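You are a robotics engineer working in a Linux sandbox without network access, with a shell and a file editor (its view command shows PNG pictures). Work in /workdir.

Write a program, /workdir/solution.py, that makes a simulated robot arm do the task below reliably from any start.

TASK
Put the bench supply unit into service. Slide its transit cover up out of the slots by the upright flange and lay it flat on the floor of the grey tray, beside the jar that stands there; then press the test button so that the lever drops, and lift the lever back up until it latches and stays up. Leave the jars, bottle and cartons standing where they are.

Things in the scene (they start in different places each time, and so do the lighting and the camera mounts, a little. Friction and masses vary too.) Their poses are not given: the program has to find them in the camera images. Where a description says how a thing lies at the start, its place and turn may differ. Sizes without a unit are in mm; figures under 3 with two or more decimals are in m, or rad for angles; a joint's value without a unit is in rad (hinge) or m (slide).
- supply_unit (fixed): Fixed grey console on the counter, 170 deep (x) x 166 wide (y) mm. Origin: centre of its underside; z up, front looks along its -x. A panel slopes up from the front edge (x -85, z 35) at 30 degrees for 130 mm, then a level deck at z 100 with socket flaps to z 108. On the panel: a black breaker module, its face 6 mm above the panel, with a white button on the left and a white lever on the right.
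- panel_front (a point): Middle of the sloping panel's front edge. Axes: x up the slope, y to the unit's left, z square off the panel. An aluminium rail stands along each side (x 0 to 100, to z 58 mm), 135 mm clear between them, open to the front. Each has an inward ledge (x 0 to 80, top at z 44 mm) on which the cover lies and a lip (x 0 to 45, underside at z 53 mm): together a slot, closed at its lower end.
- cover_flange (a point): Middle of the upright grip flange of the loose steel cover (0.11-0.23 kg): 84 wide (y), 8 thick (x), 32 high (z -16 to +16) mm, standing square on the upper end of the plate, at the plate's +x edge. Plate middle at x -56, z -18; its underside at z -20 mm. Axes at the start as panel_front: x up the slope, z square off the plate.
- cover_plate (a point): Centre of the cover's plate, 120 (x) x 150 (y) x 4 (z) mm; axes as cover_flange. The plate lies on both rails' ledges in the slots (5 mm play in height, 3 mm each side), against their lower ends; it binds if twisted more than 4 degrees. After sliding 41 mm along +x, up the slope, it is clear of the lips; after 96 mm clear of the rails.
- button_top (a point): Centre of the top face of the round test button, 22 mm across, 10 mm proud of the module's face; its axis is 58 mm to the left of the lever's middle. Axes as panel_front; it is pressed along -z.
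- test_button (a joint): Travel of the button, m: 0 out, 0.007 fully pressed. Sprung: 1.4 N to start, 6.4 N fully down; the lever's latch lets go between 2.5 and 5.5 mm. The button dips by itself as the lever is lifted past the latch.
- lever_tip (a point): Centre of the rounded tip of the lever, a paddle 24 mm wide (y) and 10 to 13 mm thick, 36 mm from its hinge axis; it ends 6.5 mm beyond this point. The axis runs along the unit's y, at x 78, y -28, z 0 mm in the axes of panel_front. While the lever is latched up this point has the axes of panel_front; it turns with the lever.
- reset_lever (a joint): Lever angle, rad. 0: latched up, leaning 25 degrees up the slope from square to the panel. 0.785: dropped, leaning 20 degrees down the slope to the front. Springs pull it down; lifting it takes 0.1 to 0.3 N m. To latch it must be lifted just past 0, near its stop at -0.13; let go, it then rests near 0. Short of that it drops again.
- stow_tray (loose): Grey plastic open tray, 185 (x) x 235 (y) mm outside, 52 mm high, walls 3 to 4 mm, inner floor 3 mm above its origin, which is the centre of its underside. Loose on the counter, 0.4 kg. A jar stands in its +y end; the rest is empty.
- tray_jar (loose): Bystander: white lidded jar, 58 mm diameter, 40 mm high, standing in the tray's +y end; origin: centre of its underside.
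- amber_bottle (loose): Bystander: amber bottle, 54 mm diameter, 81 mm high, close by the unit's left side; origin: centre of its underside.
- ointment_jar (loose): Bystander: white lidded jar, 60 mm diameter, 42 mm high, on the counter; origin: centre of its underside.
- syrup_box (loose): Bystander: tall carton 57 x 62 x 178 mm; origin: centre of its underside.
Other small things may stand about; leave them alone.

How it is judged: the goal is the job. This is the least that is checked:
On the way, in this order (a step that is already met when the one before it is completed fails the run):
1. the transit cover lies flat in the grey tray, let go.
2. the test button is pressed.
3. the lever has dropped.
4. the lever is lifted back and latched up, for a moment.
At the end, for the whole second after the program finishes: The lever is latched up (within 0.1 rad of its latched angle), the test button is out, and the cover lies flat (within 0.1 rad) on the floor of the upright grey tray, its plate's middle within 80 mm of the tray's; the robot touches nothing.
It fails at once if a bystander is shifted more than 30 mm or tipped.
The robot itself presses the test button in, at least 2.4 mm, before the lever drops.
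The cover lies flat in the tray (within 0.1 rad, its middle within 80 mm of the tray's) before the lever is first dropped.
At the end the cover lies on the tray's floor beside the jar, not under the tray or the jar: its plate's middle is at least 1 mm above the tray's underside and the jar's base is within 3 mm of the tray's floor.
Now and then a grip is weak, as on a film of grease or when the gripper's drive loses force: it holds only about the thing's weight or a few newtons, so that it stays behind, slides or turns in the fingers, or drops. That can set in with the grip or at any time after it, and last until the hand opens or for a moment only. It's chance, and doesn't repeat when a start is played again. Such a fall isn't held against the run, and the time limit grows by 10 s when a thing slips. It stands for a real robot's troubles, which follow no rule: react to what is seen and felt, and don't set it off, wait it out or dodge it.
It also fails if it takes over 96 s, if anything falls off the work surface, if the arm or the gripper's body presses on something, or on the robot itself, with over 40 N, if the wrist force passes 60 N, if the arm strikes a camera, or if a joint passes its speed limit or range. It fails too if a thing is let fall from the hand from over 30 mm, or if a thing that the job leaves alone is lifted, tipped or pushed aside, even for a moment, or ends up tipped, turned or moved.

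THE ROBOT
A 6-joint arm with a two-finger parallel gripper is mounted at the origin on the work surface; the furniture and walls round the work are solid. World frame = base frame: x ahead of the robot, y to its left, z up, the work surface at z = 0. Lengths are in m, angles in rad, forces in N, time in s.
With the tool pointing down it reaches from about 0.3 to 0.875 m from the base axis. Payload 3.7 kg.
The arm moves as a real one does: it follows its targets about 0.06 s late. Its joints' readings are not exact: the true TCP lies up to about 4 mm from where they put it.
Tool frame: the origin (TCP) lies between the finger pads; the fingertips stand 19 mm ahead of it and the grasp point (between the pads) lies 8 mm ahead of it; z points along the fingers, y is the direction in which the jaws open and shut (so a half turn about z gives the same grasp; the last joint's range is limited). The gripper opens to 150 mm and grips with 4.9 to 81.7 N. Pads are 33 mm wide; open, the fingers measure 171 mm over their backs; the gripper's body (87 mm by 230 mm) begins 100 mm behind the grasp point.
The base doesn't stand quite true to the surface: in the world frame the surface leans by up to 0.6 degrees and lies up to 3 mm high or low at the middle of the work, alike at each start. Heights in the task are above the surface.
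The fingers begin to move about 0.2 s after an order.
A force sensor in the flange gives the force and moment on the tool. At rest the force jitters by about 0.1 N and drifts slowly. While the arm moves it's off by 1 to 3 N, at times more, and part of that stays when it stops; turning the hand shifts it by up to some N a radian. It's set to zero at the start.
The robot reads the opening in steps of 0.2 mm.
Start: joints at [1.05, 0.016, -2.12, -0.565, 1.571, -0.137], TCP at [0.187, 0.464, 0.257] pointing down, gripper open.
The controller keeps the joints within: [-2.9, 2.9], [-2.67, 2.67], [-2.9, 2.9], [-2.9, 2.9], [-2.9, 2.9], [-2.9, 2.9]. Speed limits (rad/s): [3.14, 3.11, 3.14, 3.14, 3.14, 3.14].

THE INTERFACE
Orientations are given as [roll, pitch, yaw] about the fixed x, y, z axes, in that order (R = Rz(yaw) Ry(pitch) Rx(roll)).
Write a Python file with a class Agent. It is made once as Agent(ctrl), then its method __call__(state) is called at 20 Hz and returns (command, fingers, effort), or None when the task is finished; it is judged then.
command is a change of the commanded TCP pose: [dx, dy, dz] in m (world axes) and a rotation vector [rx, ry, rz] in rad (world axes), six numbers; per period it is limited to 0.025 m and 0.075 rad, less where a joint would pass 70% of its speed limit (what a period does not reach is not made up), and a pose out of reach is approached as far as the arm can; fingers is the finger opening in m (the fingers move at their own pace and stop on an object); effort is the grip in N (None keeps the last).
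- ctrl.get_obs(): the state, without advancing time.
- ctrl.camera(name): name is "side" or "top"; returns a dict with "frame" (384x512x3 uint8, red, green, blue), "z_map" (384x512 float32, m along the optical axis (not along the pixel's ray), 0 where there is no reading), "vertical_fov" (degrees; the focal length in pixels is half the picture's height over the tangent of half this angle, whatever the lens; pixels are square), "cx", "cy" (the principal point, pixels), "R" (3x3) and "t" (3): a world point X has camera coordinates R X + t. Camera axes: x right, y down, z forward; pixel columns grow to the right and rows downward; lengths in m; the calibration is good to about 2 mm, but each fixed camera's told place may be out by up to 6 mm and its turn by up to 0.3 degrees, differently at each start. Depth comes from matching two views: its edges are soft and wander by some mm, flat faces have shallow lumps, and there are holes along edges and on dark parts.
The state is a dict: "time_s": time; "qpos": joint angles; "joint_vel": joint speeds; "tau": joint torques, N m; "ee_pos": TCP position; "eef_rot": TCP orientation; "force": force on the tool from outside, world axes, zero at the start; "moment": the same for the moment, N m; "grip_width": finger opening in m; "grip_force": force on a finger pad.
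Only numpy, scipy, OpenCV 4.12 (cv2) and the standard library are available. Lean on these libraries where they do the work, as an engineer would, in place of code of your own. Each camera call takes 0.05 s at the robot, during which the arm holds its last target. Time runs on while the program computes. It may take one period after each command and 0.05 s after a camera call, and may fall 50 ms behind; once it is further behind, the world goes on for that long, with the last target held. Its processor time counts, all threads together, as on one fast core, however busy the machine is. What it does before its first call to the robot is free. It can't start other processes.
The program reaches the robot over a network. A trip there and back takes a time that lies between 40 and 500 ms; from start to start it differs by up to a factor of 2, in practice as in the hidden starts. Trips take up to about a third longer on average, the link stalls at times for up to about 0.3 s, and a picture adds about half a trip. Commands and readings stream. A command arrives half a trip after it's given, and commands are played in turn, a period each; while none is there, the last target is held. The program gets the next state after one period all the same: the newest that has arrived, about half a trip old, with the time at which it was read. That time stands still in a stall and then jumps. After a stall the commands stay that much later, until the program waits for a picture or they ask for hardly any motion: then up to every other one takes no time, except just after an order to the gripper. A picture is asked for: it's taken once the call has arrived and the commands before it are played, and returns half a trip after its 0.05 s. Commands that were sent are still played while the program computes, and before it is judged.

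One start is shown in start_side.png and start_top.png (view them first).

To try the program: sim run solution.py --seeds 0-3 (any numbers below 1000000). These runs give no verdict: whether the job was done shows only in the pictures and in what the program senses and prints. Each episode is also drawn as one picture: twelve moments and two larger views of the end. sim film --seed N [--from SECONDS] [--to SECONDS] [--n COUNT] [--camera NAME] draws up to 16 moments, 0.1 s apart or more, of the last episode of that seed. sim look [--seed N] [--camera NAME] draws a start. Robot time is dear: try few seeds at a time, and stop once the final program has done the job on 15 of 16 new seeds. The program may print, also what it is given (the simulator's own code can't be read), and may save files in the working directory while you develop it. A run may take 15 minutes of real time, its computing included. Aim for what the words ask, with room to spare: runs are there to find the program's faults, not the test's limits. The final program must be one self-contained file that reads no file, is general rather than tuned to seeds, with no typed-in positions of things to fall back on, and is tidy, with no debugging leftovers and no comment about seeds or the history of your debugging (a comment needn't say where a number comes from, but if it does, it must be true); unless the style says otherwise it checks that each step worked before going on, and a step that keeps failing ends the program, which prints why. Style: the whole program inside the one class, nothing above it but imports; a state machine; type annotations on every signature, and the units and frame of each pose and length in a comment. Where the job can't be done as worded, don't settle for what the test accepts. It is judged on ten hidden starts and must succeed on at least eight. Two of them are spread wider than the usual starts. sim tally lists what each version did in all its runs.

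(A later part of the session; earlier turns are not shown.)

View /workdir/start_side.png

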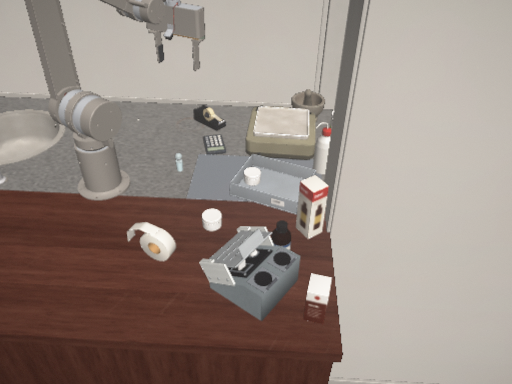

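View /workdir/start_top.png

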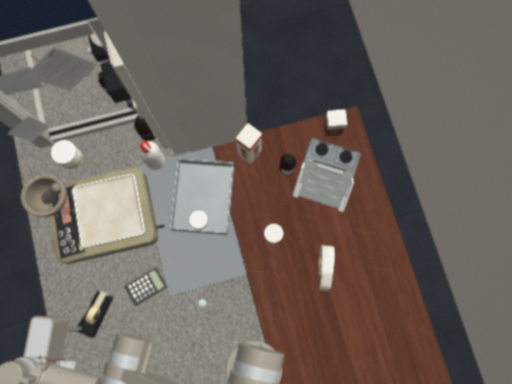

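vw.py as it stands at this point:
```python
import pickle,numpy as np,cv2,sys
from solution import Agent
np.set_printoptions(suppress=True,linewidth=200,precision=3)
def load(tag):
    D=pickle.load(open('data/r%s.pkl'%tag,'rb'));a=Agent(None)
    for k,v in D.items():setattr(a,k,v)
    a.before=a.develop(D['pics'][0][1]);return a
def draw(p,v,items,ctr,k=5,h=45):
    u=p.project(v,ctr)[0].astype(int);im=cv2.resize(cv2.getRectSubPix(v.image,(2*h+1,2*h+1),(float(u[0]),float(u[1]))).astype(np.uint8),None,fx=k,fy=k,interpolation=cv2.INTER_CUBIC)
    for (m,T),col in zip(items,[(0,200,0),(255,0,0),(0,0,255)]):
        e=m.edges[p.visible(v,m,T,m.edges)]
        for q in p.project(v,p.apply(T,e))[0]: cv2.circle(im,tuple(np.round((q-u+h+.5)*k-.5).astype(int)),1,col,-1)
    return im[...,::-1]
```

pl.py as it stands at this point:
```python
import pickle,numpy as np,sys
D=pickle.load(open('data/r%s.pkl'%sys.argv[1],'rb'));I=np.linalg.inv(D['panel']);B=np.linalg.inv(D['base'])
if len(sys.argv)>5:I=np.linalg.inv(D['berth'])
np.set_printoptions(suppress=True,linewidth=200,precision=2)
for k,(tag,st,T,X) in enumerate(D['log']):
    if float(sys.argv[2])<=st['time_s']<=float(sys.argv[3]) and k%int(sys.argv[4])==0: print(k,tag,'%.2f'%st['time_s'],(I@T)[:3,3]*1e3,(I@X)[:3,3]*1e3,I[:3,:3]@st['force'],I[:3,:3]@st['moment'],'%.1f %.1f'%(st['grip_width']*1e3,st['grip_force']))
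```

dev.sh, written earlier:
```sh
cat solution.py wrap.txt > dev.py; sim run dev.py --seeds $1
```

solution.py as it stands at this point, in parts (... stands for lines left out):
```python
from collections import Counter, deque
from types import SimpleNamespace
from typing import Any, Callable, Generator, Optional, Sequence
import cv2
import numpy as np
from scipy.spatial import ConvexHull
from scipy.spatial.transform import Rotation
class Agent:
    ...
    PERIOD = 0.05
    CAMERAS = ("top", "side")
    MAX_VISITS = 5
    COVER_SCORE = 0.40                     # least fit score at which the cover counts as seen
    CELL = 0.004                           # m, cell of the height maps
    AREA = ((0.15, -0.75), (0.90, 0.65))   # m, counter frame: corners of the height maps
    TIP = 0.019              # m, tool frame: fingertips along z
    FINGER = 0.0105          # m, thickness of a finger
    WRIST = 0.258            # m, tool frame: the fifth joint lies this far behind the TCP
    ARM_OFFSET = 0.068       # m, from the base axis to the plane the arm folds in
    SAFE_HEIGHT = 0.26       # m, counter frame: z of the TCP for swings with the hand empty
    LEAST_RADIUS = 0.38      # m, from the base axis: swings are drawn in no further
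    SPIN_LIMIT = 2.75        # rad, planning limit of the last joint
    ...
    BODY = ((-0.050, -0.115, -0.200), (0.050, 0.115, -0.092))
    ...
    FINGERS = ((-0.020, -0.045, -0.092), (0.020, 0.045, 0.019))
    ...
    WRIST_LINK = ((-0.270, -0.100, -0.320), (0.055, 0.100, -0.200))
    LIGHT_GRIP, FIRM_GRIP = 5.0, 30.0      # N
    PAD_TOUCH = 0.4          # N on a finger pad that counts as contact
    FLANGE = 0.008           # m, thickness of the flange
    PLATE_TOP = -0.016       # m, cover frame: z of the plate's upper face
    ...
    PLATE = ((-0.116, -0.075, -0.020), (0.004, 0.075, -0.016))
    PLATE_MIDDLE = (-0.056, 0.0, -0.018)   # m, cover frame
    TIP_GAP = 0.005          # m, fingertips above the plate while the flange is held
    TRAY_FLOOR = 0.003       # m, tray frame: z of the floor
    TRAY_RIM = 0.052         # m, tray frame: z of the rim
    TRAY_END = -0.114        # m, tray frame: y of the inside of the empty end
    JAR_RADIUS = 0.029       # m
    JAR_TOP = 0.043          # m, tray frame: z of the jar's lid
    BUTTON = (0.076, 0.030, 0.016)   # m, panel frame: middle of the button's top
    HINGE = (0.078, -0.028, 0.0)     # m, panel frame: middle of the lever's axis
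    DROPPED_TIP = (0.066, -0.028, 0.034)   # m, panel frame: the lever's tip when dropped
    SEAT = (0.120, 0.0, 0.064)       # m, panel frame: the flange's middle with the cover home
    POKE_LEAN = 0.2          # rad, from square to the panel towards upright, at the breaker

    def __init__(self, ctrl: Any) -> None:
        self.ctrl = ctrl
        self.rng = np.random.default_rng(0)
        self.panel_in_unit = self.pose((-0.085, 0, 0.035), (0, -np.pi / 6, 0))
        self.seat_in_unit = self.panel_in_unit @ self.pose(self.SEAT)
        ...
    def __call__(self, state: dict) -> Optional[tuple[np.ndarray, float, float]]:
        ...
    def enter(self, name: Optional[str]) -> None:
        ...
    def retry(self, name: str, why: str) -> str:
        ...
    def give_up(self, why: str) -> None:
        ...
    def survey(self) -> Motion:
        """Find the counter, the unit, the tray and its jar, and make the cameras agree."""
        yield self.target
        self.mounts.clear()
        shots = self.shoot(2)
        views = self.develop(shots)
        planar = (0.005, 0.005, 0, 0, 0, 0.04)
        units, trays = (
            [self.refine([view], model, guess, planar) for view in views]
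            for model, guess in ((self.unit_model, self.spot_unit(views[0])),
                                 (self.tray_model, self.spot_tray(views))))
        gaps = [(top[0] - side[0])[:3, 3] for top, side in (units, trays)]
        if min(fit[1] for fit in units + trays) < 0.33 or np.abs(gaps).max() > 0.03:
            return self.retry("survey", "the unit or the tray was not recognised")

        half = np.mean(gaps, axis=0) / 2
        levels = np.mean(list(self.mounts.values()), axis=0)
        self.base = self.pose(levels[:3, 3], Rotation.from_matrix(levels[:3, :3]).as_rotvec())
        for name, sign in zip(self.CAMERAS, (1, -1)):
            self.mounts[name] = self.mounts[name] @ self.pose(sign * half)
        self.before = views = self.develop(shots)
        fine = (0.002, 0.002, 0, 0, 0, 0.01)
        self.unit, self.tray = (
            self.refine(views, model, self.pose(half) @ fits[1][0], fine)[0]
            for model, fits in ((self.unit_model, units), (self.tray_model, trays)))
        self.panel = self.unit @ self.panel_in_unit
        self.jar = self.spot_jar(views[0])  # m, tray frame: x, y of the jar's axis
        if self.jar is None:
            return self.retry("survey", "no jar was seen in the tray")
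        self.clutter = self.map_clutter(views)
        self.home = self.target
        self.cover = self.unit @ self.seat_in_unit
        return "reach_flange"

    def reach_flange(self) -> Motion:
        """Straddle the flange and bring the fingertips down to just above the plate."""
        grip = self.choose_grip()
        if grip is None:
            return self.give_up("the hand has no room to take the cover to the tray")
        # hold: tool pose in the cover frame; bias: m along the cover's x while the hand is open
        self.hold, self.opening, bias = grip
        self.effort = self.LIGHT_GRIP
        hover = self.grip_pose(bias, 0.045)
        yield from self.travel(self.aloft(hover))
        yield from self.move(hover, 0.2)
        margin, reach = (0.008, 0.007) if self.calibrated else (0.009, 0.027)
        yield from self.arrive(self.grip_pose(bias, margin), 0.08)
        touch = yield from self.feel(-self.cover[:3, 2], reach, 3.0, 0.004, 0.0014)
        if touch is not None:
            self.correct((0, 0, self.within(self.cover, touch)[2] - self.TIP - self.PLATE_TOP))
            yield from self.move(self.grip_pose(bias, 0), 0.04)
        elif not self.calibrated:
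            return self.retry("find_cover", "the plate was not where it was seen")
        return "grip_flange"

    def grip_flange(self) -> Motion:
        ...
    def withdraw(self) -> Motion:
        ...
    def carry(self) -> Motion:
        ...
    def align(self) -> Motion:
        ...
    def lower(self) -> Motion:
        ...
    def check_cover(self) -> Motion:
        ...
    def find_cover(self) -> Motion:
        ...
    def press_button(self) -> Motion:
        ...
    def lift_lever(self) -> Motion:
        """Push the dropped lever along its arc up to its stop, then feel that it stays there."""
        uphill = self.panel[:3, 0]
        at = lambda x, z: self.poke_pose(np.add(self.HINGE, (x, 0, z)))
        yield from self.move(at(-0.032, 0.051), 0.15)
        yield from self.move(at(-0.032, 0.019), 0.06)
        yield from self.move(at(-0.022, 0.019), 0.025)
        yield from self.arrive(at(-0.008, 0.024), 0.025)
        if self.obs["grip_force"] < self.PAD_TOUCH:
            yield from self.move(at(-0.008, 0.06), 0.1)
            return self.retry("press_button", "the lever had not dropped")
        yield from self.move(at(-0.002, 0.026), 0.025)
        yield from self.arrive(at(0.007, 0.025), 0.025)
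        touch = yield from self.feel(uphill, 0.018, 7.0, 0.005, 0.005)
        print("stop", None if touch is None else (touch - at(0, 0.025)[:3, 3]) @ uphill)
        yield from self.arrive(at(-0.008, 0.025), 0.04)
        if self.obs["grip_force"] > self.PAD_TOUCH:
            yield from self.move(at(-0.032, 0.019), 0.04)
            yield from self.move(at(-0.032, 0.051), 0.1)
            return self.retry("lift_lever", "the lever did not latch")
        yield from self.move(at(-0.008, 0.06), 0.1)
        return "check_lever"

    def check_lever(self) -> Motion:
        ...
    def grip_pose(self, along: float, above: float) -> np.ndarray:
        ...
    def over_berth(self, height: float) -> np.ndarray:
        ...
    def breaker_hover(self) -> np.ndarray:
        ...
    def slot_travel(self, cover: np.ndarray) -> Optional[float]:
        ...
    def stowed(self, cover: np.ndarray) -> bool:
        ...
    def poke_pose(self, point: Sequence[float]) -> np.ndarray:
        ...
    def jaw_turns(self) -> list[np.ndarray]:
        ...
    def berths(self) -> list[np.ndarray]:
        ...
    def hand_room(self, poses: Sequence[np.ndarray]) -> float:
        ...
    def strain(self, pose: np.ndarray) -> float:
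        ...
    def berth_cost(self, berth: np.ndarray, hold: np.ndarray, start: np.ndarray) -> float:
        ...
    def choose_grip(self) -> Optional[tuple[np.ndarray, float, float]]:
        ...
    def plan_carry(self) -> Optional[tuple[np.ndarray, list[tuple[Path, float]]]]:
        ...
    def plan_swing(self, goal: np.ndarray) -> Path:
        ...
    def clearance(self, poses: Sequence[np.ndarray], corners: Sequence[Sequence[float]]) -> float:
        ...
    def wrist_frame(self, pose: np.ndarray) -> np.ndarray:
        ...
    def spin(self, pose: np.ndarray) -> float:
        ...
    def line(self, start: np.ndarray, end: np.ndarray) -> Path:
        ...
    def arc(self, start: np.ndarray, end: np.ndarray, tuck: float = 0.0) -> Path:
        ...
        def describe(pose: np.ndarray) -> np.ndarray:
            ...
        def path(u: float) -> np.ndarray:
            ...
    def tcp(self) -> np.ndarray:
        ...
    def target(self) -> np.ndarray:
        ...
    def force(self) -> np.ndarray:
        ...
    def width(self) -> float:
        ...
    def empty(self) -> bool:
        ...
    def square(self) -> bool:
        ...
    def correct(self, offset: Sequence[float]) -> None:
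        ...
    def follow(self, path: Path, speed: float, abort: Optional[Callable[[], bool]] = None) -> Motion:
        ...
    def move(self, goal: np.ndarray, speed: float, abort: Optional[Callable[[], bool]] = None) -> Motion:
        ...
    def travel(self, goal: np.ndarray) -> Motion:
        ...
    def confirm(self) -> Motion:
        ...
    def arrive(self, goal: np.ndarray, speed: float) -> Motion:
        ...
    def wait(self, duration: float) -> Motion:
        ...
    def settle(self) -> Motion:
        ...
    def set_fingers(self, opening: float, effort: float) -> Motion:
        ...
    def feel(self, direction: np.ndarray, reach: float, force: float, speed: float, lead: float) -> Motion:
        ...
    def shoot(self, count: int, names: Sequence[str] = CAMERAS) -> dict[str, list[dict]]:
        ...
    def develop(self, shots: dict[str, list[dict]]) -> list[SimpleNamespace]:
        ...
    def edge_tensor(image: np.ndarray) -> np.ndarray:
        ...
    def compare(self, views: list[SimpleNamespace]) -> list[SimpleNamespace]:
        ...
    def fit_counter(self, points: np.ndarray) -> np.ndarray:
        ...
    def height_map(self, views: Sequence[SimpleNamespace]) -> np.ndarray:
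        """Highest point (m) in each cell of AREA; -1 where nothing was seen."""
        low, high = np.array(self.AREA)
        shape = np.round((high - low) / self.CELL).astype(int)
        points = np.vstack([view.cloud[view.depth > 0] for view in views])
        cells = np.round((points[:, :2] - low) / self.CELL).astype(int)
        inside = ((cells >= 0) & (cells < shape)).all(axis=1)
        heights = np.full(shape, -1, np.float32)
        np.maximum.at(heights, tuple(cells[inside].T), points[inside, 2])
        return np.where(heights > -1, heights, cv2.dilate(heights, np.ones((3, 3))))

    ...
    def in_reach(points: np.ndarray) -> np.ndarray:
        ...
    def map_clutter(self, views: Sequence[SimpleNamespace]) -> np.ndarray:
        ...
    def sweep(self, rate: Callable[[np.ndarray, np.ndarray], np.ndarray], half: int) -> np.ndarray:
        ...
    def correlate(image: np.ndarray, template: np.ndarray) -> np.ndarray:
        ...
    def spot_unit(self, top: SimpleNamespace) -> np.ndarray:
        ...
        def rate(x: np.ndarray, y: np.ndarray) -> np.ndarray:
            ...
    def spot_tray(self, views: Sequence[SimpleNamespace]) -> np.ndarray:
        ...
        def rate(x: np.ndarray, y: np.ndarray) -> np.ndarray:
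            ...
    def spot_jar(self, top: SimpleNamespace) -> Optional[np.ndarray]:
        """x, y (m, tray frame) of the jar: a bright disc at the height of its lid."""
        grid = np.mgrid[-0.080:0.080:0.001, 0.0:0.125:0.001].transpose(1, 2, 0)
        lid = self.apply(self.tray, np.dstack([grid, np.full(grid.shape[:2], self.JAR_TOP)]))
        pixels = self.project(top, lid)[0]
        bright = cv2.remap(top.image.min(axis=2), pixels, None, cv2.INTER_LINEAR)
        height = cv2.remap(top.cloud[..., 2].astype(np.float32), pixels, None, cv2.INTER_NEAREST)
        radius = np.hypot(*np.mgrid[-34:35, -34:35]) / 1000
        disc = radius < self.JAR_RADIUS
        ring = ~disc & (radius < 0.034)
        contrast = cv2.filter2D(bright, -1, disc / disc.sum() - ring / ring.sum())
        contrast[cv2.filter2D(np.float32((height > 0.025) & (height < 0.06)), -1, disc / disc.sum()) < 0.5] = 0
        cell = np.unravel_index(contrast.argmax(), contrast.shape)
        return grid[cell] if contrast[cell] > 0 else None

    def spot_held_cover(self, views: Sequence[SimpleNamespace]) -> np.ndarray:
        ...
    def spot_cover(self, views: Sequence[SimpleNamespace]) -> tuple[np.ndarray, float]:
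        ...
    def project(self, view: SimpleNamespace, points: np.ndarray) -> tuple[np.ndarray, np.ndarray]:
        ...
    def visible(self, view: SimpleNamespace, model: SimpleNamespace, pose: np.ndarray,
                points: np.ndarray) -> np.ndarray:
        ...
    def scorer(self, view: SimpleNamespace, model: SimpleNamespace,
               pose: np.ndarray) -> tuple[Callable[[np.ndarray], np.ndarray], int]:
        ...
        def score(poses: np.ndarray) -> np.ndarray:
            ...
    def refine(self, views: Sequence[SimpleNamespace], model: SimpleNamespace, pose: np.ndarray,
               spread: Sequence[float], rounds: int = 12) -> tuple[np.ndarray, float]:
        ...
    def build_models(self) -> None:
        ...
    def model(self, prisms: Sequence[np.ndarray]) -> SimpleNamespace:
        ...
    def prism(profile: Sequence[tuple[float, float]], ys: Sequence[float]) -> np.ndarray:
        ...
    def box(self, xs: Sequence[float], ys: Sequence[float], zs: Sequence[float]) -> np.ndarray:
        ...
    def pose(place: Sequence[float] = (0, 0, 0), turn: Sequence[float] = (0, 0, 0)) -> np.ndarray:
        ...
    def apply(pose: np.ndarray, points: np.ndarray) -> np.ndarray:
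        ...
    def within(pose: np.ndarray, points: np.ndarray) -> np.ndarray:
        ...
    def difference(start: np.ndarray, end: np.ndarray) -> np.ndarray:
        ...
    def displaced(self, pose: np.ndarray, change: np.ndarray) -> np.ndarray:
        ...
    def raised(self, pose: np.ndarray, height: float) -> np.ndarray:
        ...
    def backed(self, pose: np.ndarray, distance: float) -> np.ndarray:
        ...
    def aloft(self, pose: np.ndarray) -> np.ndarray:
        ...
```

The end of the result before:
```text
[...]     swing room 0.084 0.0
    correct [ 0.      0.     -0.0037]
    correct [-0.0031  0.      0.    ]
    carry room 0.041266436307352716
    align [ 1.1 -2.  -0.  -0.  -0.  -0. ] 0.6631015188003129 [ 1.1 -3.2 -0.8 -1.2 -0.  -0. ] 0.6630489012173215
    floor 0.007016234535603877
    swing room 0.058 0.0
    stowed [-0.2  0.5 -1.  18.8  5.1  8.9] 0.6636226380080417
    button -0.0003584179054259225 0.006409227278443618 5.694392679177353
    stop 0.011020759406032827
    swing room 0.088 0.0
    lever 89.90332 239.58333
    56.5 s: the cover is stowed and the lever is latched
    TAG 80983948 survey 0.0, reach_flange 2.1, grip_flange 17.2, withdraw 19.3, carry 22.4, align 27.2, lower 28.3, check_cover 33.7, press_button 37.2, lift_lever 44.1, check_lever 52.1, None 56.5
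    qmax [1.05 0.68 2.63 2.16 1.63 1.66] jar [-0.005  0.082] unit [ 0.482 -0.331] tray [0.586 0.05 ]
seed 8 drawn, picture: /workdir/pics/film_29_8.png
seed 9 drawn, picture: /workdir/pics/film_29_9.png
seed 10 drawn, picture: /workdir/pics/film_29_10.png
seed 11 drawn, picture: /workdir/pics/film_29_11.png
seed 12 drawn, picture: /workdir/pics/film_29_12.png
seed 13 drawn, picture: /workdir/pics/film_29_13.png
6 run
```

```bash
cd /workdir; cat > t6.py <<'E'
from vw import *
import glob
for f in sorted(glob.glob('data/r*.pkl')):
    D=pickle.load(open(f,'rb'));a=Agent(None);V=a.develop(D['pics'][0][1]);o=[]
    for m,g,T in((a.unit_model,a.spot_unit(V[0]),D['unit']),(a.tray_model,a.spot_tray(V),D['tray'])):
        o+=[(a.difference(T,g)[[0,1,5]]*1e3).round(0),[round(a.refine([v],m,g,(.005,.005,0,0,0,.04))[1],2) for v in V]]
    q=np.array([l[1]['qpos'] for l in D['log']]);k=abs(q[:,2]).argmax();l=D['log'][k]
    print(f,*o,l[0],round(q[k,2],2),(a.within(D['panel'],l[3][:3,3])*1e3).round(0))
D=pickle.load(open('data/r80983948.pkl','rb'));a=Agent(None);V=a.develop(D['pics'][0][1])
H=a.height_map(V);im=cv2.applyColorMap(np.clip((H+.01)/.12*255,0,255).astype(np.uint8),cv2.COLORMAP_TURBO)[::-1,::-1]
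cv2.imwrite('pics/a.png',np.vstack([cv2.resize(im,(1024,550),interpolation=0),np.hstack([v.image[...,::-1] for v in V]).astype(np.uint8)]))
E
OMP_NUM_THREADS=1 python3 t6.py; python3 pl.py 56679369 29 46 12
```

View /workdir/pics/a.png

```text
data/r11551781.pkl [10. -5. -7.] [0.49, 0.55] [-0.  5.  9.] [0.59, 0.67] lift_lever -2.64 [ 37. -29.  71.]
data/r11708722.pkl [ 9. -7. 36.] [0.52, 0.54] [  7.  -4. -17.] [0.59, 0.67] lift_lever -2.74 [ 37. -29.  71.]
data/r32089041.pkl [  5.  -4. -29.] [0.5, 0.54] [-2.  2. 55.] [0.59, 0.65] lift_lever -2.72 [ 38. -28.  71.]
data/r32709682.pkl [  5.  -3. -32.] [0.54, 0.58] [ -0.   3. -10.] [0.58, 0.63] lower -2.49 [-10. 455.   5.]
data/r32740187.pkl [ 10.  -6. -60.] [0.53, 0.6] [  9.   1. -61.] [0.61, 0.63] lift_lever -2.52 [ 39. -28.  72.]
data/r32763244.pkl [  1.   3. -19.] [0.53, 0.62] [ 6.  1. -1.] [0.51, 0.61] press_button -2.4 [69. 30. 85.]
data/r32801551.pkl [  7.  -7. -10.] [0.52, 0.57] [  0.   2. -76.] [0.54, 0.64] reach_flange -2.58 [110.   1. 115.]
data/r37412879.pkl [  5.  -4. -29.] [0.5, 0.54] [-2.  2. 58.] [0.59, 0.65] lift_lever -2.72 [ 39. -28.  72.]
data/r37693791.pkl [ 9. -0. 22.] [0.55, 0.57] [ 13.   5. -28.] [0.57, 0.63] press_button -2.5 [69. 31. 85.]
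data/r37766851.pkl [11. -1.  6.] [0.46, 0.49] [-2. -0. 14.] [0.58, 0.62] lift_lever -2.59 [ 39. -28.  71.]
data/r37836494.pkl [  1.   2. -29.] [0.51, 0.5] [  4.  -1. -29.] [0.59, 0.65] lift_lever -2.76 [ 38. -29.  71.]
data/r56679369.pkl [12. -7. 32.] [0.53, 0.59] [  5.   1. -12.] [0.57, 0.63] reach_flange -2.3 [-133.  585.  332.]
data/r78254179.pkl [13. -5. 52.] [0.53, 0.6] [ 7. -1. 51.] [0.59, 0.64] reach_flange -2.39 [109.   1. 116.]
data/r80983948.pkl [120. 665. 645.] [0.27, 0.24] [12.  4. 29.] [0.55, 0.61] lift_lever -2.63 [ 39. -29.  72.]
data/r83465020.pkl [ 5. -3. 50.] [0.48, 0.57] [1. 5. 6.] [0.56, 0.67] lift_lever -2.62 [ 39. -28.  71.]
516 reach_flange 32.91 [-265.23  729.48  406.34] [-312.1   773.49  433.29] [-0.01 -0.14  0.04] [ 0.01 -0.01 -0.  ] 0.4 0.0
528 reach_flange 33.58 [-175.44  632.26  355.64] [-234.38  698.14  389.22] [ 0.72 -0.62 -0.25] [-0.01 -0.02  0.  ] 39.9 0.0
540 reach_flange 34.16 [-98.73 547.44 312.51] [-155.4   609.85  344.86] [ 0.17 -3.1   0.43] [-0.06 -0.06  0.02] 39.9 0.0
552 reach_flange 34.76 [-16.02 461.34 265.9 ] [-79.3  526.31 302.22] [ 0.53 -3.52  0.82] [-0.12 -0.08  0.03] 39.9 0.0
564 reach_flange 35.38 [ 79.27 348.27 212.03] [  1.12 442.47 256.86] [ 0.17 -4.56 -0.93] [-0.15 -0.07  0.01] 39.9 0.0
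576 reach_flange 35.90 [177.17 179.51 156.66] [ 85.7  338.99 209.12] [-2.76 -5.14  1.39] [-0.16 -0.07  0.02] 39.9 0.0
588 reach_flange 36.51 [236.25   5.43 123.4 ] [184.32 162.89 153.54] [-2.92 -4.94  2.95] [-0.13 -0.06 -0.01] 39.9 0.0
600 reach_flange 37.17 [236.84   2.96 123.07] [236.45   1.72 123.19] [-3.13 -4.72  2.17] [-0.2  -0.04  0.04] 39.9 0.0
612 reach_flange 37.78 [216.19   2.96  87.29] [236.74   3.36 123.31] [-3.24 -4.81  2.19] [-0.16 -0.04  0.  ] 39.9 0.0
624 reach_flange 38.36 [188.75   2.99  42.74] [207.02   3.36  72.32] [-2.68 -4.5   2.72] [-0.17 -0.07  0.02] 39.9 0.0
636 reach_flange 38.98 [172.9    3.05  22.26] [183.28   4.12  35.47] [-3.42 -4.87  2.45] [-0.16 -0.06  0.  ] 39.9 0.0
648 reach_flange 39.58 [172.53   3.05  21.78] [172.52   3.35  22.01] [-3.35 -5.1   2.33] [-0.18 -0.03  0.02] 39.9 0.0
660 reach_flange 40.16 [172.06   3.06  21.16] [173.18   2.94  22.04] [-3.41 -4.52  2.62] [-0.17 -0.05  0.02] 39.9 0.0
672 reach_flange 40.73 [171.93   3.06  21.01] [172.53   3.16  21.78] [-3.36 -4.84  2.46] [-0.16 -0.05  0.01] 39.9 0.0
684 reach_flange 41.33 [171.41   3.06  20.32] [172.03   3.21  21.07] [-3.29 -4.76  2.67] [-0.17 -0.05  0.02] 39.9 0.0
696 reach_flange 41.97 [170.65   3.06  19.34] [171.19   3.16  20.16] [-3.13 -4.74  2.15] [-0.16 -0.05  0.03] 39.9 0.0
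708 reach_flange 42.58 [170.12   3.06  18.66] [170.65   3.2   19.48] [-3.76 -5.    2.43] [-0.17 -0.05  0.02] 39.9 0.0
720 reach_flange 43.15 [169.63   3.07  18.03] [170.21   3.24  18.84] [-3.56 -5.29  2.33] [-0.18 -0.04  0.01] 39.9 0.0
732 reach_flange 43.78 [169.16   3.07  17.42] [169.73   3.28  18.22] [-3.73 -4.93  2.13] [-0.17 -0.04  0.01] 39.9 0.0
744 reach_flange 44.33 [168.65   3.07  16.76] [169.16   3.19  17.59] [-3.38 -4.95  2.34] [-0.17 -0.07  0.03] 39.9 0.0
756 reach_flange 44.98 [168.62   3.07  16.72] [168.72   3.23  16.95] [-3.35 -4.94  2.35] [-0.18 -0.04  0.02] 39.9 0.0
768 grip_flange 45.53 [168.62   3.07  16.72] [168.73   3.24  16.95] [-3.43 -5.01  2.46] [-0.18 -0.06  0.01] 39.9 0.0
```

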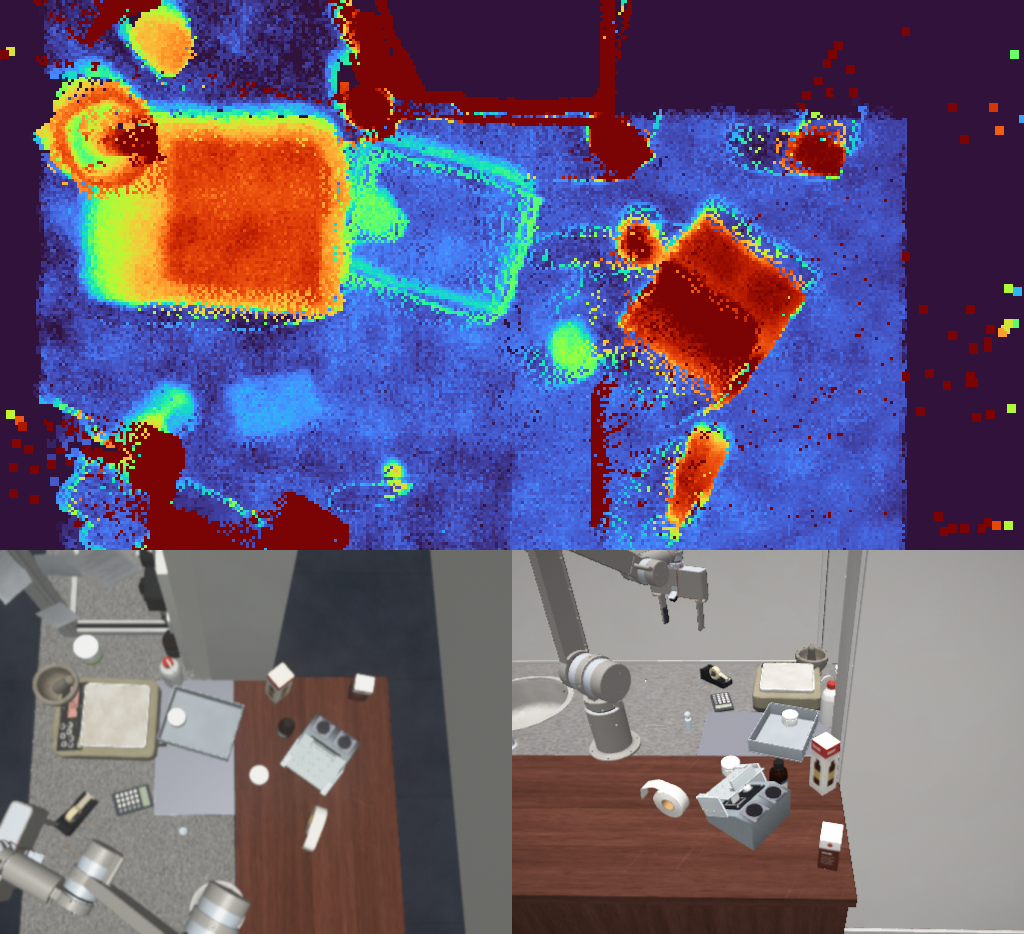

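```bash
cd /workdir; cat > t7.py <<'E'
from vw import *
import glob
D=pickle.load(open('data/r80983948.pkl','rb'));a=Agent(None);o=[]
for p in D['pics'][:2]:
  r=[]
  for n in('top','side'):
    for sh in p[1][n]:
        v=a.develop({n:[sh]})[0];im=cv2.applyColorMap(np.clip((v.cloud[...,2]+.01)/.3*255,0,255).astype(np.uint8),cv2.COLORMAP_TURBO);im[v.depth==0]=0;r.append(im)
  o.append(np.hstack(r))
cv2.imwrite('pics/a.png',np.vstack(o))
for t in('37836494','37412879'):
    D=pickle.load(open('data/r%s.pkl'%t,'rb'));m={}
    for l in D['log']:m[l[0]]=round(min(m.get(l[0],0),l[1]['qpos'][2]),2)
    print(m)
E
python3 t7.py
```

View /workdir/pics/a.png

```text
{'survey': np.float64(-2.12), 'reach_flange': np.float64(-2.65), 'grip_flange': np.float64(-2.65), 'withdraw': np.float64(-2.63), 'carry': np.float64(-2.54), 'align': np.float64(-2.04), 'lower': np.float64(-2.05), 'check_cover': np.float64(-2.34), 'press_button': np.float64(-2.55), 'lift_lever': np.float64(-2.76), 'check_lever': np.float64(-2.72), None: np.float64(-2.12)}
{'survey': np.float64(-2.12), 'reach_flange': np.float64(-2.66), 'grip_flange': np.float64(-2.6), 'withdraw': np.float64(-2.58), 'carry': np.float64(-2.47), 'align': np.float64(-1.63), 'lower': np.float64(-1.7), 'check_cover': np.float64(-2.38), 'press_button': np.float64(-2.59), 'lift_lever': np.float64(-2.72), 'check_lever': np.float64(-2.66), None: np.float64(-2.12)}
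```

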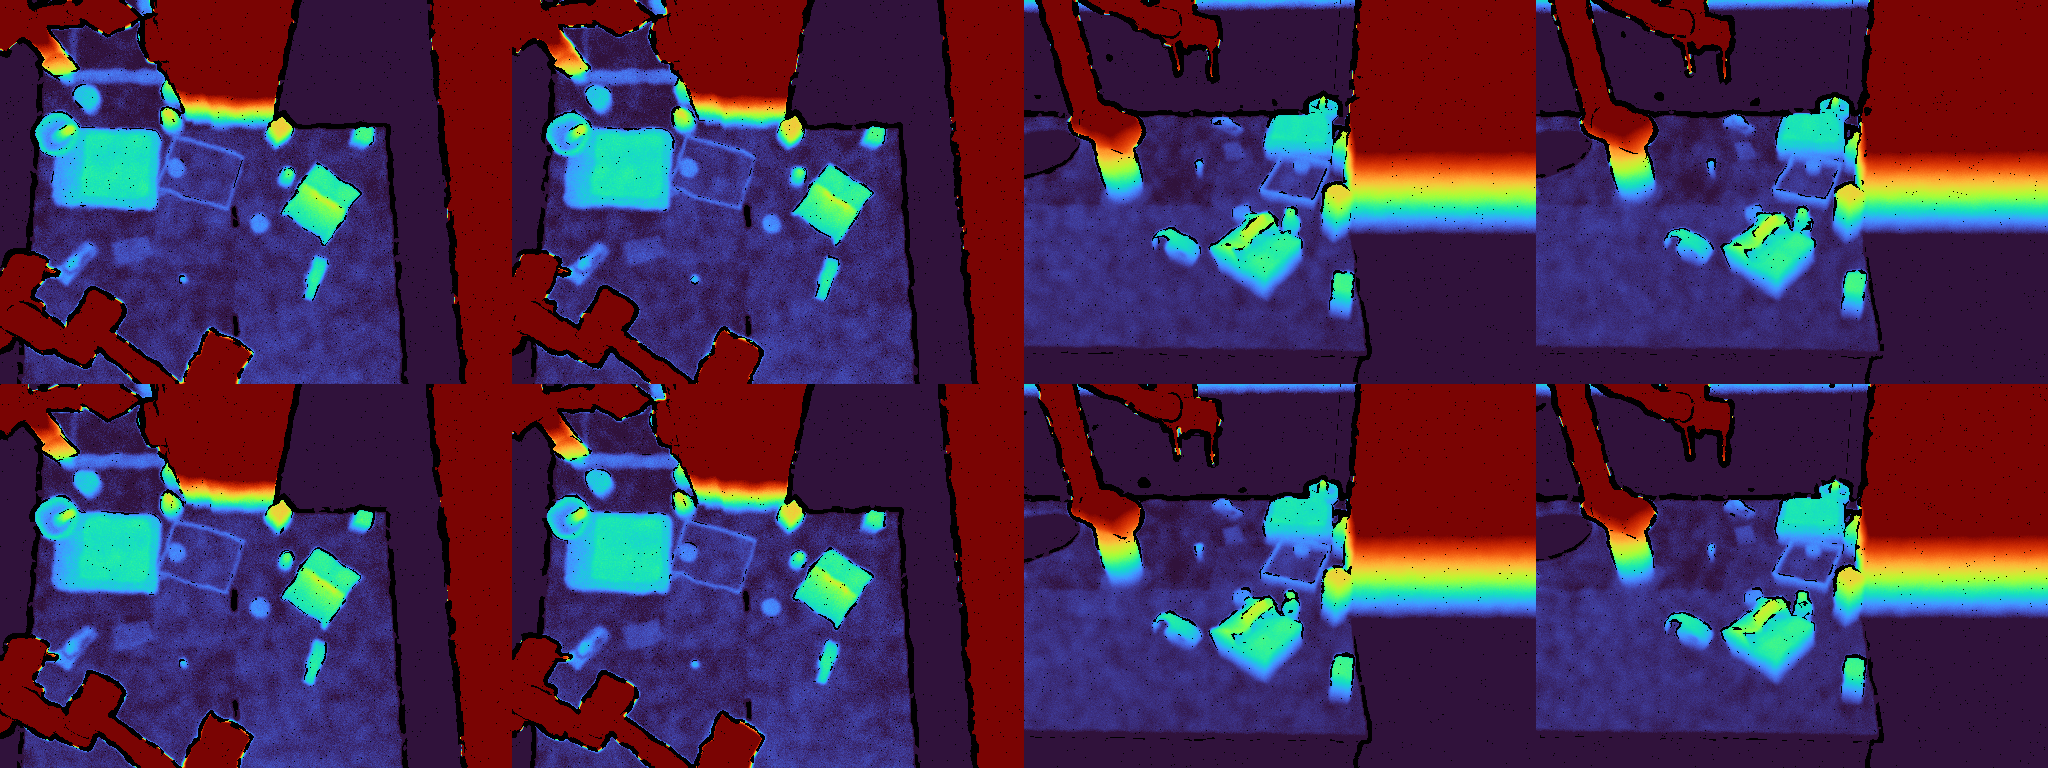

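```bash
cd /workdir; cat > t7.py <<'E'
from vw import *
D=pickle.load(open('data/r80983948.pkl','rb'));a=Agent(None)
for v in a.develop(D['pics'][0][1]):
    p=v.cloud;m=(v.depth>0)&(p[...,0]>.15)&(p[...,0]<.7)&(p[...,1]<-.15)&(p[...,1]>-.7)&(p[...,2]>.2)
    print(v.name,m.sum(),p[m][::15].round(2).tolist()[:12],np.argwhere(m)[::15].tolist()[:12],v.depth[m][::15][:12])
E
python3 t7.py
```

```text
top 24308 [[0.38, -0.17, 1.37], [0.35, -0.16, 1.41], [0.34, -0.16, 1.42], [0.34, -0.16, 1.44], [0.33, -0.16, 1.45], [0.32, -0.16, 1.46], [0.35, -0.16, 1.41], [0.35, -0.16, 1.42], [0.34, -0.16, 1.43], [0.33, -0.16, 1.44], [0.32, -0.16, 1.45], [0.36, -0.16, 1.4]] [[0, 432], [0, 447], [0, 462], [0, 477], [0, 492], [0, 507], [1, 442], [1, 457], [1, 472], [1, 487], [1, 502], [2, 437]] [0.272 0.23  0.215 0.203 0.19  0.179 0.235 0.219 0.205 0.194 0.182 0.241]
side 0 [] [] []
```

```bash
cd /workdir; python3 - <<'E'
s=open('solution.py').read()
def rep(a,b):
    global s
    assert s.count(a)>=1,a
    s=s.replace(a,b)
rep("inside = ((cells >= 0) & (cells < shape)).all(axis=1)","inside = ((cells >= 0) & (cells < shape)).all(axis=1) & (points[:, 2] < self.SAFE_HEIGHT)")
rep('"""Highest point (m) in each cell of AREA; -1 where nothing was seen."""','"""Highest point (m) in each cell of AREA, leaving out things overhead; -1 where none was seen."""')
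rep("0.0:0.125:0.001]","-0.125:0.125:0.001]")
rep('''"no jar was seen in the tray")
''','''"no jar was seen in the tray")
        if self.jar[1] < 0:
            self.tray, self.jar = self.tray @ self.pose(turn=(0, 0, np.pi)), -self.jar
''')
rep("POKE_LEAN = 0.2 ","POKE_LEAN = 0.35")
rep("at(-0.032,","at(-0.035,")
rep("at(-0.022, 0.019)","at(-0.024, 0.019)")
rep("(0.008, 0.007) if","(0.007, 0.005) if")
rep("3.0, 0.004, 0.0014)","3.0, 0.004, 0.0017)")
open('solution.py','w').write(s)
E
cat > t6.py <<'E'
from vw import *
import glob
class A(Agent):
    def sweep(s,rate,half):
        axis = np.arange(-half, half + 1) * s.CELL;x, y = np.meshgrid(axis, axis, indexing="ij")
        M=np.max([rate(np.cos(w) * x + np.sin(w) * y, np.cos(w) * y - np.sin(w) * x) for w in np.radians(np.arange(0,360,5))],0)
        i,j=np.unravel_index(M.argmax(),M.shape);b=M.max();M[max(0,i-15):i+15,max(0,j-15):j+15]=-9
        return np.array([b,M.max()])
for f in sorted(glob.glob('data/r*.pkl')):
    D=pickle.load(open(f,'rb'));a=A(None);V=a.develop(D['pics'][0][1]);a.tray=D['tray'];a.mounts=D['mounts']
    print(f,np.sqrt(-a.spot_unit(V[0])),a.spot_tray(V),a.spot_jar(a.develop(D['pics'][0][1])[0]),D['jar'])
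E
OMP_NUM_THREADS=1 python3 t6.py; bash dev.sh 14-21
```

```text
data/r11551781.pkl [0.011 0.018] [1.161 0.591] [0.01 0.08] [0.01 0.08]
data/r11708722.pkl [0.011 0.018] [1.009 0.594] [-0.035  0.081] [-0.035  0.081]
data/r32089041.pkl [0.011 0.019] [1.071 0.592] [-0.033  0.08 ] [-0.034  0.079]
data/r32709682.pkl [0.011 0.018] [1.152 0.59 ] [-0.002  0.081] [-0.002  0.081]
data/r32740187.pkl [0.013 0.019] [1.046 0.587] [0.038 0.084] [0.038 0.084]
data/r32763244.pkl [0.01  0.017] [1.126 0.56 ] [0.021 0.079] [0.021 0.079]
data/r32801551.pkl [0.011 0.019] [1.106 0.589] [0.009 0.081] [0.009 0.081]
data/r37412879.pkl [0.011 0.019] [1.071 0.592] [-0.034  0.079] [-0.034  0.079]
data/r37693791.pkl [0.008 0.018] [1.113 0.614] [0.028 0.084] [0.028 0.084]
data/r37766851.pkl [0.013 0.018] [1.173 0.567] [0.024 0.085] [0.024 0.085]
data/r37836494.pkl [0.011 0.016] [1.142 0.576] [-0.015  0.076] [-0.015  0.076]
data/r56679369.pkl [0.012 0.019] [1.151 0.567] [-0.005  0.083] [-0.006  0.083]
data/r78254179.pkl [0.012 0.018] [1.091 0.562] [-0.019  0.082] [-0.019  0.082]
data/r80983948.pkl [0.011 0.019] [1.084 0.586] [-0.005  0.082] [-0.005  0.082]
data/r83465020.pkl [0.011 0.018] [0.982 0.609] [0.038 0.08 ] [0.038 0.08 ]
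seed 14: ran (59.69 s, 2.68 s of it while the program computed)
  peaks (forces smoothed over 0.04 s; joint_speed as a share of its limit): {'wrist_N': 30.78, 'joint_speed': 0.37}
  printed:
    swing room 0.085 0.0
    correct [0.     0.     0.0026]
    correct [0.0025 0.     0.    ]
    carry room 0.04211902925841943
    align [ 0.4  0.7  0.  -0.   0.  -0. ] 0.6825742264817667 [ 0.4  0.7 -0.3  5.6  0.   0. ] 0.6826553131437307
    floor 0.006746670382583135
    swing room 0.064 0.0
    stowed [  0.8   3.5  -2.4 -52.4  -6.2  24.2] 0.5947807521643493
    button -0.0004524917515717025 0.006395097544243843 6.096005446738778
    stop 0.010721262696219687
    swing room 0.089 0.0
    lever 99.862305 245.64584
    57.7 s: the cover is stowed and the lever is latched
    TAG 33123835 reach_flange 0.0, grip_flange 14.9, withdraw 17.3, carry 20.3, align 25.4, lower 26.8, check_cover 33.2, press_button 36.7, lift_lever 44.6, check_lever 53.1, None 57.7
    qmax [1.05 0.63 2.65 2.06 1.92 1.04] jar [0.019 0.083] unit [ 0.461 -0.306] tray [0.568 0.038]
seed 15: ran (63.09 s, 1.63 s of it while the program computed)
  peaks (forces smoothed over 0.04 s; joint_speed as a share of its limit): {'wrist_N': 32.66, 'joint_speed': 0.38}
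  printed:
    swing room 0.08 0.0
    correct [ 0.      0.     -0.0002]
    correct [0.002 0.    0.   ]
    carry room 0.04675386086807068
    align [ -0.6 -10.3   0.    0.    0.    0. ] 0.7447980877796142 [ -0.6 -11.6  -1.7  37.4  -0.    0. ] 0.7641372340926238
    floor 0.006264138484719128
    swing room 0.106 0.0
    stowed [ -1.8   0.6   1.2 -22.6  12.5  18.4] 0.669022136896952
    button -0.0004978352803601352 0.006379670540673068 5.851588365750427
    stop 0.01093692702297036
    swing room 0.074 0.0
    lever 93.918945 243.625
    61.0 s: the cover is stowed and the lever is latched
    TAG 33605470 reach_flange 0.0, grip_flange 15.2, withdraw 17.7, carry 20.8, align 27.0, lower 28.6, check_cover 34.8, press_button 39.7, lift_lever 47.7, check_lever 56.3, None 61.0
    qmax [1.12 0.63 2.59 1.99 1.87 1.5 ] jar [-0.034  0.078] unit [ 0.404 -0.438] tray [ 0.505 -0.015]
seed 16: ran (56.77 s, 2.15 s of it while the program computed)
  peaks (forces smoothed over 0.04 s; joint_speed as a share of its limit): {'wrist_N': 24.64, 'joint_speed': 0.31}
  printed:
    swing room 0.043 0.0
    correct [ 0.      0.     -0.0045]
    correct [0. 0. 0.]
    carry room 0.035771665019427426
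    align [-3.6  6.8  0.  -0.   0.   0. ] 0.6044305023477623 [-3.6  6.7 -0.  58.1  0.   0. ] 0.6303300301753438
    floor 0.007145214065547082
    swing room 0.052 0.0
    stowed [  0.6   2.4  -3.3 -19.1  -0.6  11.9] 0.6276902018271188
    button -0.0002873409519689474 0.006360009214660851 5.720173887193171
    stop 0.010806578282056702
    swing room 0.058 0.1
    lever 98.240234 245.77084
    55.0 s: the cover is stowed and the lever is latched
    TAG 33253371 reach_flange 0.0, grip_flange 14.0, withdraw 16.1, carry 19.1, align 24.8, lower 25.9, check_cover 31.3, press_button 35.1, lift_lever 42.1, check_lever 50.3, None 55.0
    qmax [1.05 0.62 2.42 1.43 2.04 1.02] jar [0.017 0.084] unit [ 0.608 -0.302] tray [0.496 0.007]
seed 17: ran (53.22 s, 1.46 s of it while the program computed)
  peaks (forces smoothed over 0.04 s; joint_speed as a share of its limit): {'wrist_N': 28.75, 'joint_speed': 0.45}
  printed:
    swing room 0.106 0.0
    correct [0.     0.     0.0011]
    correct [0.0058 0.     0.    ]
    carry room 0.04445565887144952
    align [ 4.2  2.1 -0.   0.   0.   0. ] 0.6668804817147078 [  4.2   2.7   1.1 -34.6  -0.    0. ] 0.6701420886798676
    floor 0.005700302456005866
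    swing room 0.071 0.0
    stowed [ 3.1 -1.4 -3.8 37.6 19.3 58.1] 0.5122157182297752
    button -0.00042147237191762803 0.0064106828365167005 6.0033503746786625
    stop 0.010580485449398153
    swing room 0.113 0.0
    lever 89.83203 214.51692
    51.5 s: the cover is stowed and the lever is latched
    TAG 33383405 reach_flange 0.0, grip_flange 11.7, withdraw 13.8, carry 16.8, align 21.6, lower 22.5, check_cover 28.0, press_button 33.7, lift_lever 40.0, check_lever 48.0, None 51.5
    qmax [1.05 0.72 2.74 2.35 1.57 2.76] jar [0.038 0.08 ] unit [ 0.518 -0.072] tray [ 0.522 -0.334]
seed 18: ran (54.47 s, 1.83 s of it while the program computed)
  peaks (forces smoothed over 0.04 s; joint_speed as a share of its limit): {'wrist_N': 21.62, 'joint_speed': 0.42}
  printed:
    swing room 0.089 0.0
    correct [0.     0.     0.0034]
    correct [0.0048 0.     0.    ]
    carry room 0.04196134813575979
    align [  2.7 -10.3  -0.   -0.   -0.    0. ] 0.669724010574299 [  2.7 -10.7  -0.8  16.4   0.   -0. ] 0.6738329342338849
    floor 0.0061492581206427505
    swing room 0.078 0.0
    stowed [-0.7  2.4  0.1 37.7 29.3  2.7] 0.5627914672638864
    button -0.0007463830317918825 0.006400362542862484 5.674208787262442
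    stop 0.010471586028126005
    swing room 0.088 0.0
    lever 72.666016 230.3073
    52.6 s: the cover is stowed and the lever is latched
    TAG 75393797 reach_flange 0.0, grip_flange 12.4, withdraw 14.6, carry 17.6, align 22.7, lower 24.0, check_cover 29.8, press_button 33.4, lift_lever 40.1, check_lever 48.2, None 52.6
    qmax [1.05 0.68 2.64 2.2  1.71 1.42] jar [0.033 0.086] unit [ 0.503 -0.271] tray [0.529 0.007]
seed 19: ran (59.53 s, 3.14 s of it while the program computed)
  peaks (forces smoothed over 0.04 s; joint_speed as a share of its limit): {'wrist_N': 29.45, 'joint_speed': 0.42}
  printed:
    swing room 0.076 0.0
    correct [0.     0.     0.0085]
    correct [0.0032 0.     0.    ]
    carry room 0.05107836063385657
    align [  6.  -12.2   0.    0.    0.    0. ] 0.7428113632712992 [  6.  -12.4   1.1 -18.5   0.   -0. ] 0.7471256552739954
    floor 0.005938149983552365
    swing room 0.072 0.0
    stowed [ -2.3   5.9  -2.  -45.8  -0.4  11.1] 0.6003867764221131
    button -0.0007902106639004878 0.006366064289474907 5.869500924922827
    stop 0.010597150681686261
    swing room 0.07 0.0
    lever 67.55729 242.08008
    57.6 s: the cover is stowed and the lever is latched
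    TAG 77112707 reach_flange 0.0, grip_flange 13.0, withdraw 15.5, carry 18.6, align 24.6, lower 26.1, check_cover 32.8, press_button 36.7, lift_lever 44.4, check_lever 52.8, None 57.6
    qmax [1.1  0.62 2.45 1.89 1.91 1.04] jar [0.009 0.086] unit [ 0.438 -0.438] tray [0.51  0.028]
seed 20: ran (57.1 s, 2.17 s of it while the program computed)
  peaks (forces smoothed over 0.04 s; joint_speed as a share of its limit): {'wrist_N': 29.05, 'joint_speed': 0.31}
  printed:
    swing room 0.065 0.0
    correct [0.     0.     0.0017]
    correct [-0.001  0.     0.   ]
    carry room 0.04675386086807071
    align [-3.3 -5.5  0.   0.   0.   0. ] 0.7089053034537607 [-3.3 -2.1 -2.1 -7.9  0.  -0. ] 0.7226947269118148
    floor 0.008452465034058956
    swing room 0.075 0.0
    stowed [-0.3  2.5 -0.2  0.2 23.7  4.7] 0.6252060257143082
    button -0.0002965859150129816 0.006427624482448443 5.6676441732054235
    stop 0.010667428388963163
    swing room 0.05 0.0
    lever 77.34636 231.21355
    55.2 s: the cover is stowed and the lever is latched
    TAG 79658682 reach_flange 0.0, grip_flange 14.0, withdraw 16.3, carry 19.4, align 24.3, lower 25.8, check_cover 31.4, press_button 34.6, lift_lever 42.2, check_lever 50.6, None 55.2
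    qmax [1.05 0.61 2.41 1.6  2.01 1.38] jar [-0.033  0.073] unit [ 0.532 -0.351] tray [0.493 0.032]
seed 21: ran (54.33 s, 1.87 s of it while the program computed)
  peaks (forces smoothed over 0.04 s; joint_speed as a share of its limit): {'wrist_N': 18.9, 'joint_speed': 0.29}
  printed:
    swing room 0.068 0.0
    correct [0.     0.     0.0018]
    correct [-0.0011  0.      0.    ]
    carry room 0.04305255058241453
    align [ 6.  -1.7 -0.  -0.  -0.  -0. ] 0.6249444502214361 [ 6.  -1.7  0.2 -2.5  0.  -0. ] 0.6248440929267268
    floor 0.006115787261893872
    swing room 0.075 0.0
    stowed [ 1.8 -1.9 -3.4 -6.1  9.2 34.5] 0.455410635442593
    button -0.0005343223830690175 0.006405251626185224 5.7202617038624775
    stop 0.010694156390931164
    swing room 0.054 0.0
    lever 85.8151 232.78711
    52.6 s: the cover is stowed and the lever is latched
    TAG 93809773 reach_flange 0.0, grip_flange 13.9, withdraw 15.8, carry 18.9, align 23.8, lower 24.9, check_cover 30.3, press_button 33.6, lift_lever 40.0, check_lever 47.8, None 52.6
    qmax [1.07 0.59 2.32 1.67 1.99 0.87] jar [0.021 0.085] unit [ 0.48  -0.431] tray [ 0.528 -0.064]
seed 14 drawn, picture: /workdir/pics/film_37_14.png
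seed 15 drawn, picture: /workdir/pics/film_37_15.png
seed 16 drawn, picture: /workdir/pics/film_37_16.png
seed 17 drawn, picture: /workdir/pics/film_37_17.png
seed 18 drawn, picture: /workdir/pics/film_37_18.png
seed 19 drawn, picture: /workdir/pics/film_37_19.png
seed 20 drawn, picture: /workdir/pics/film_37_20.png
seed 21 drawn, picture: /workdir/pics/film_37_21.png
8 run
```

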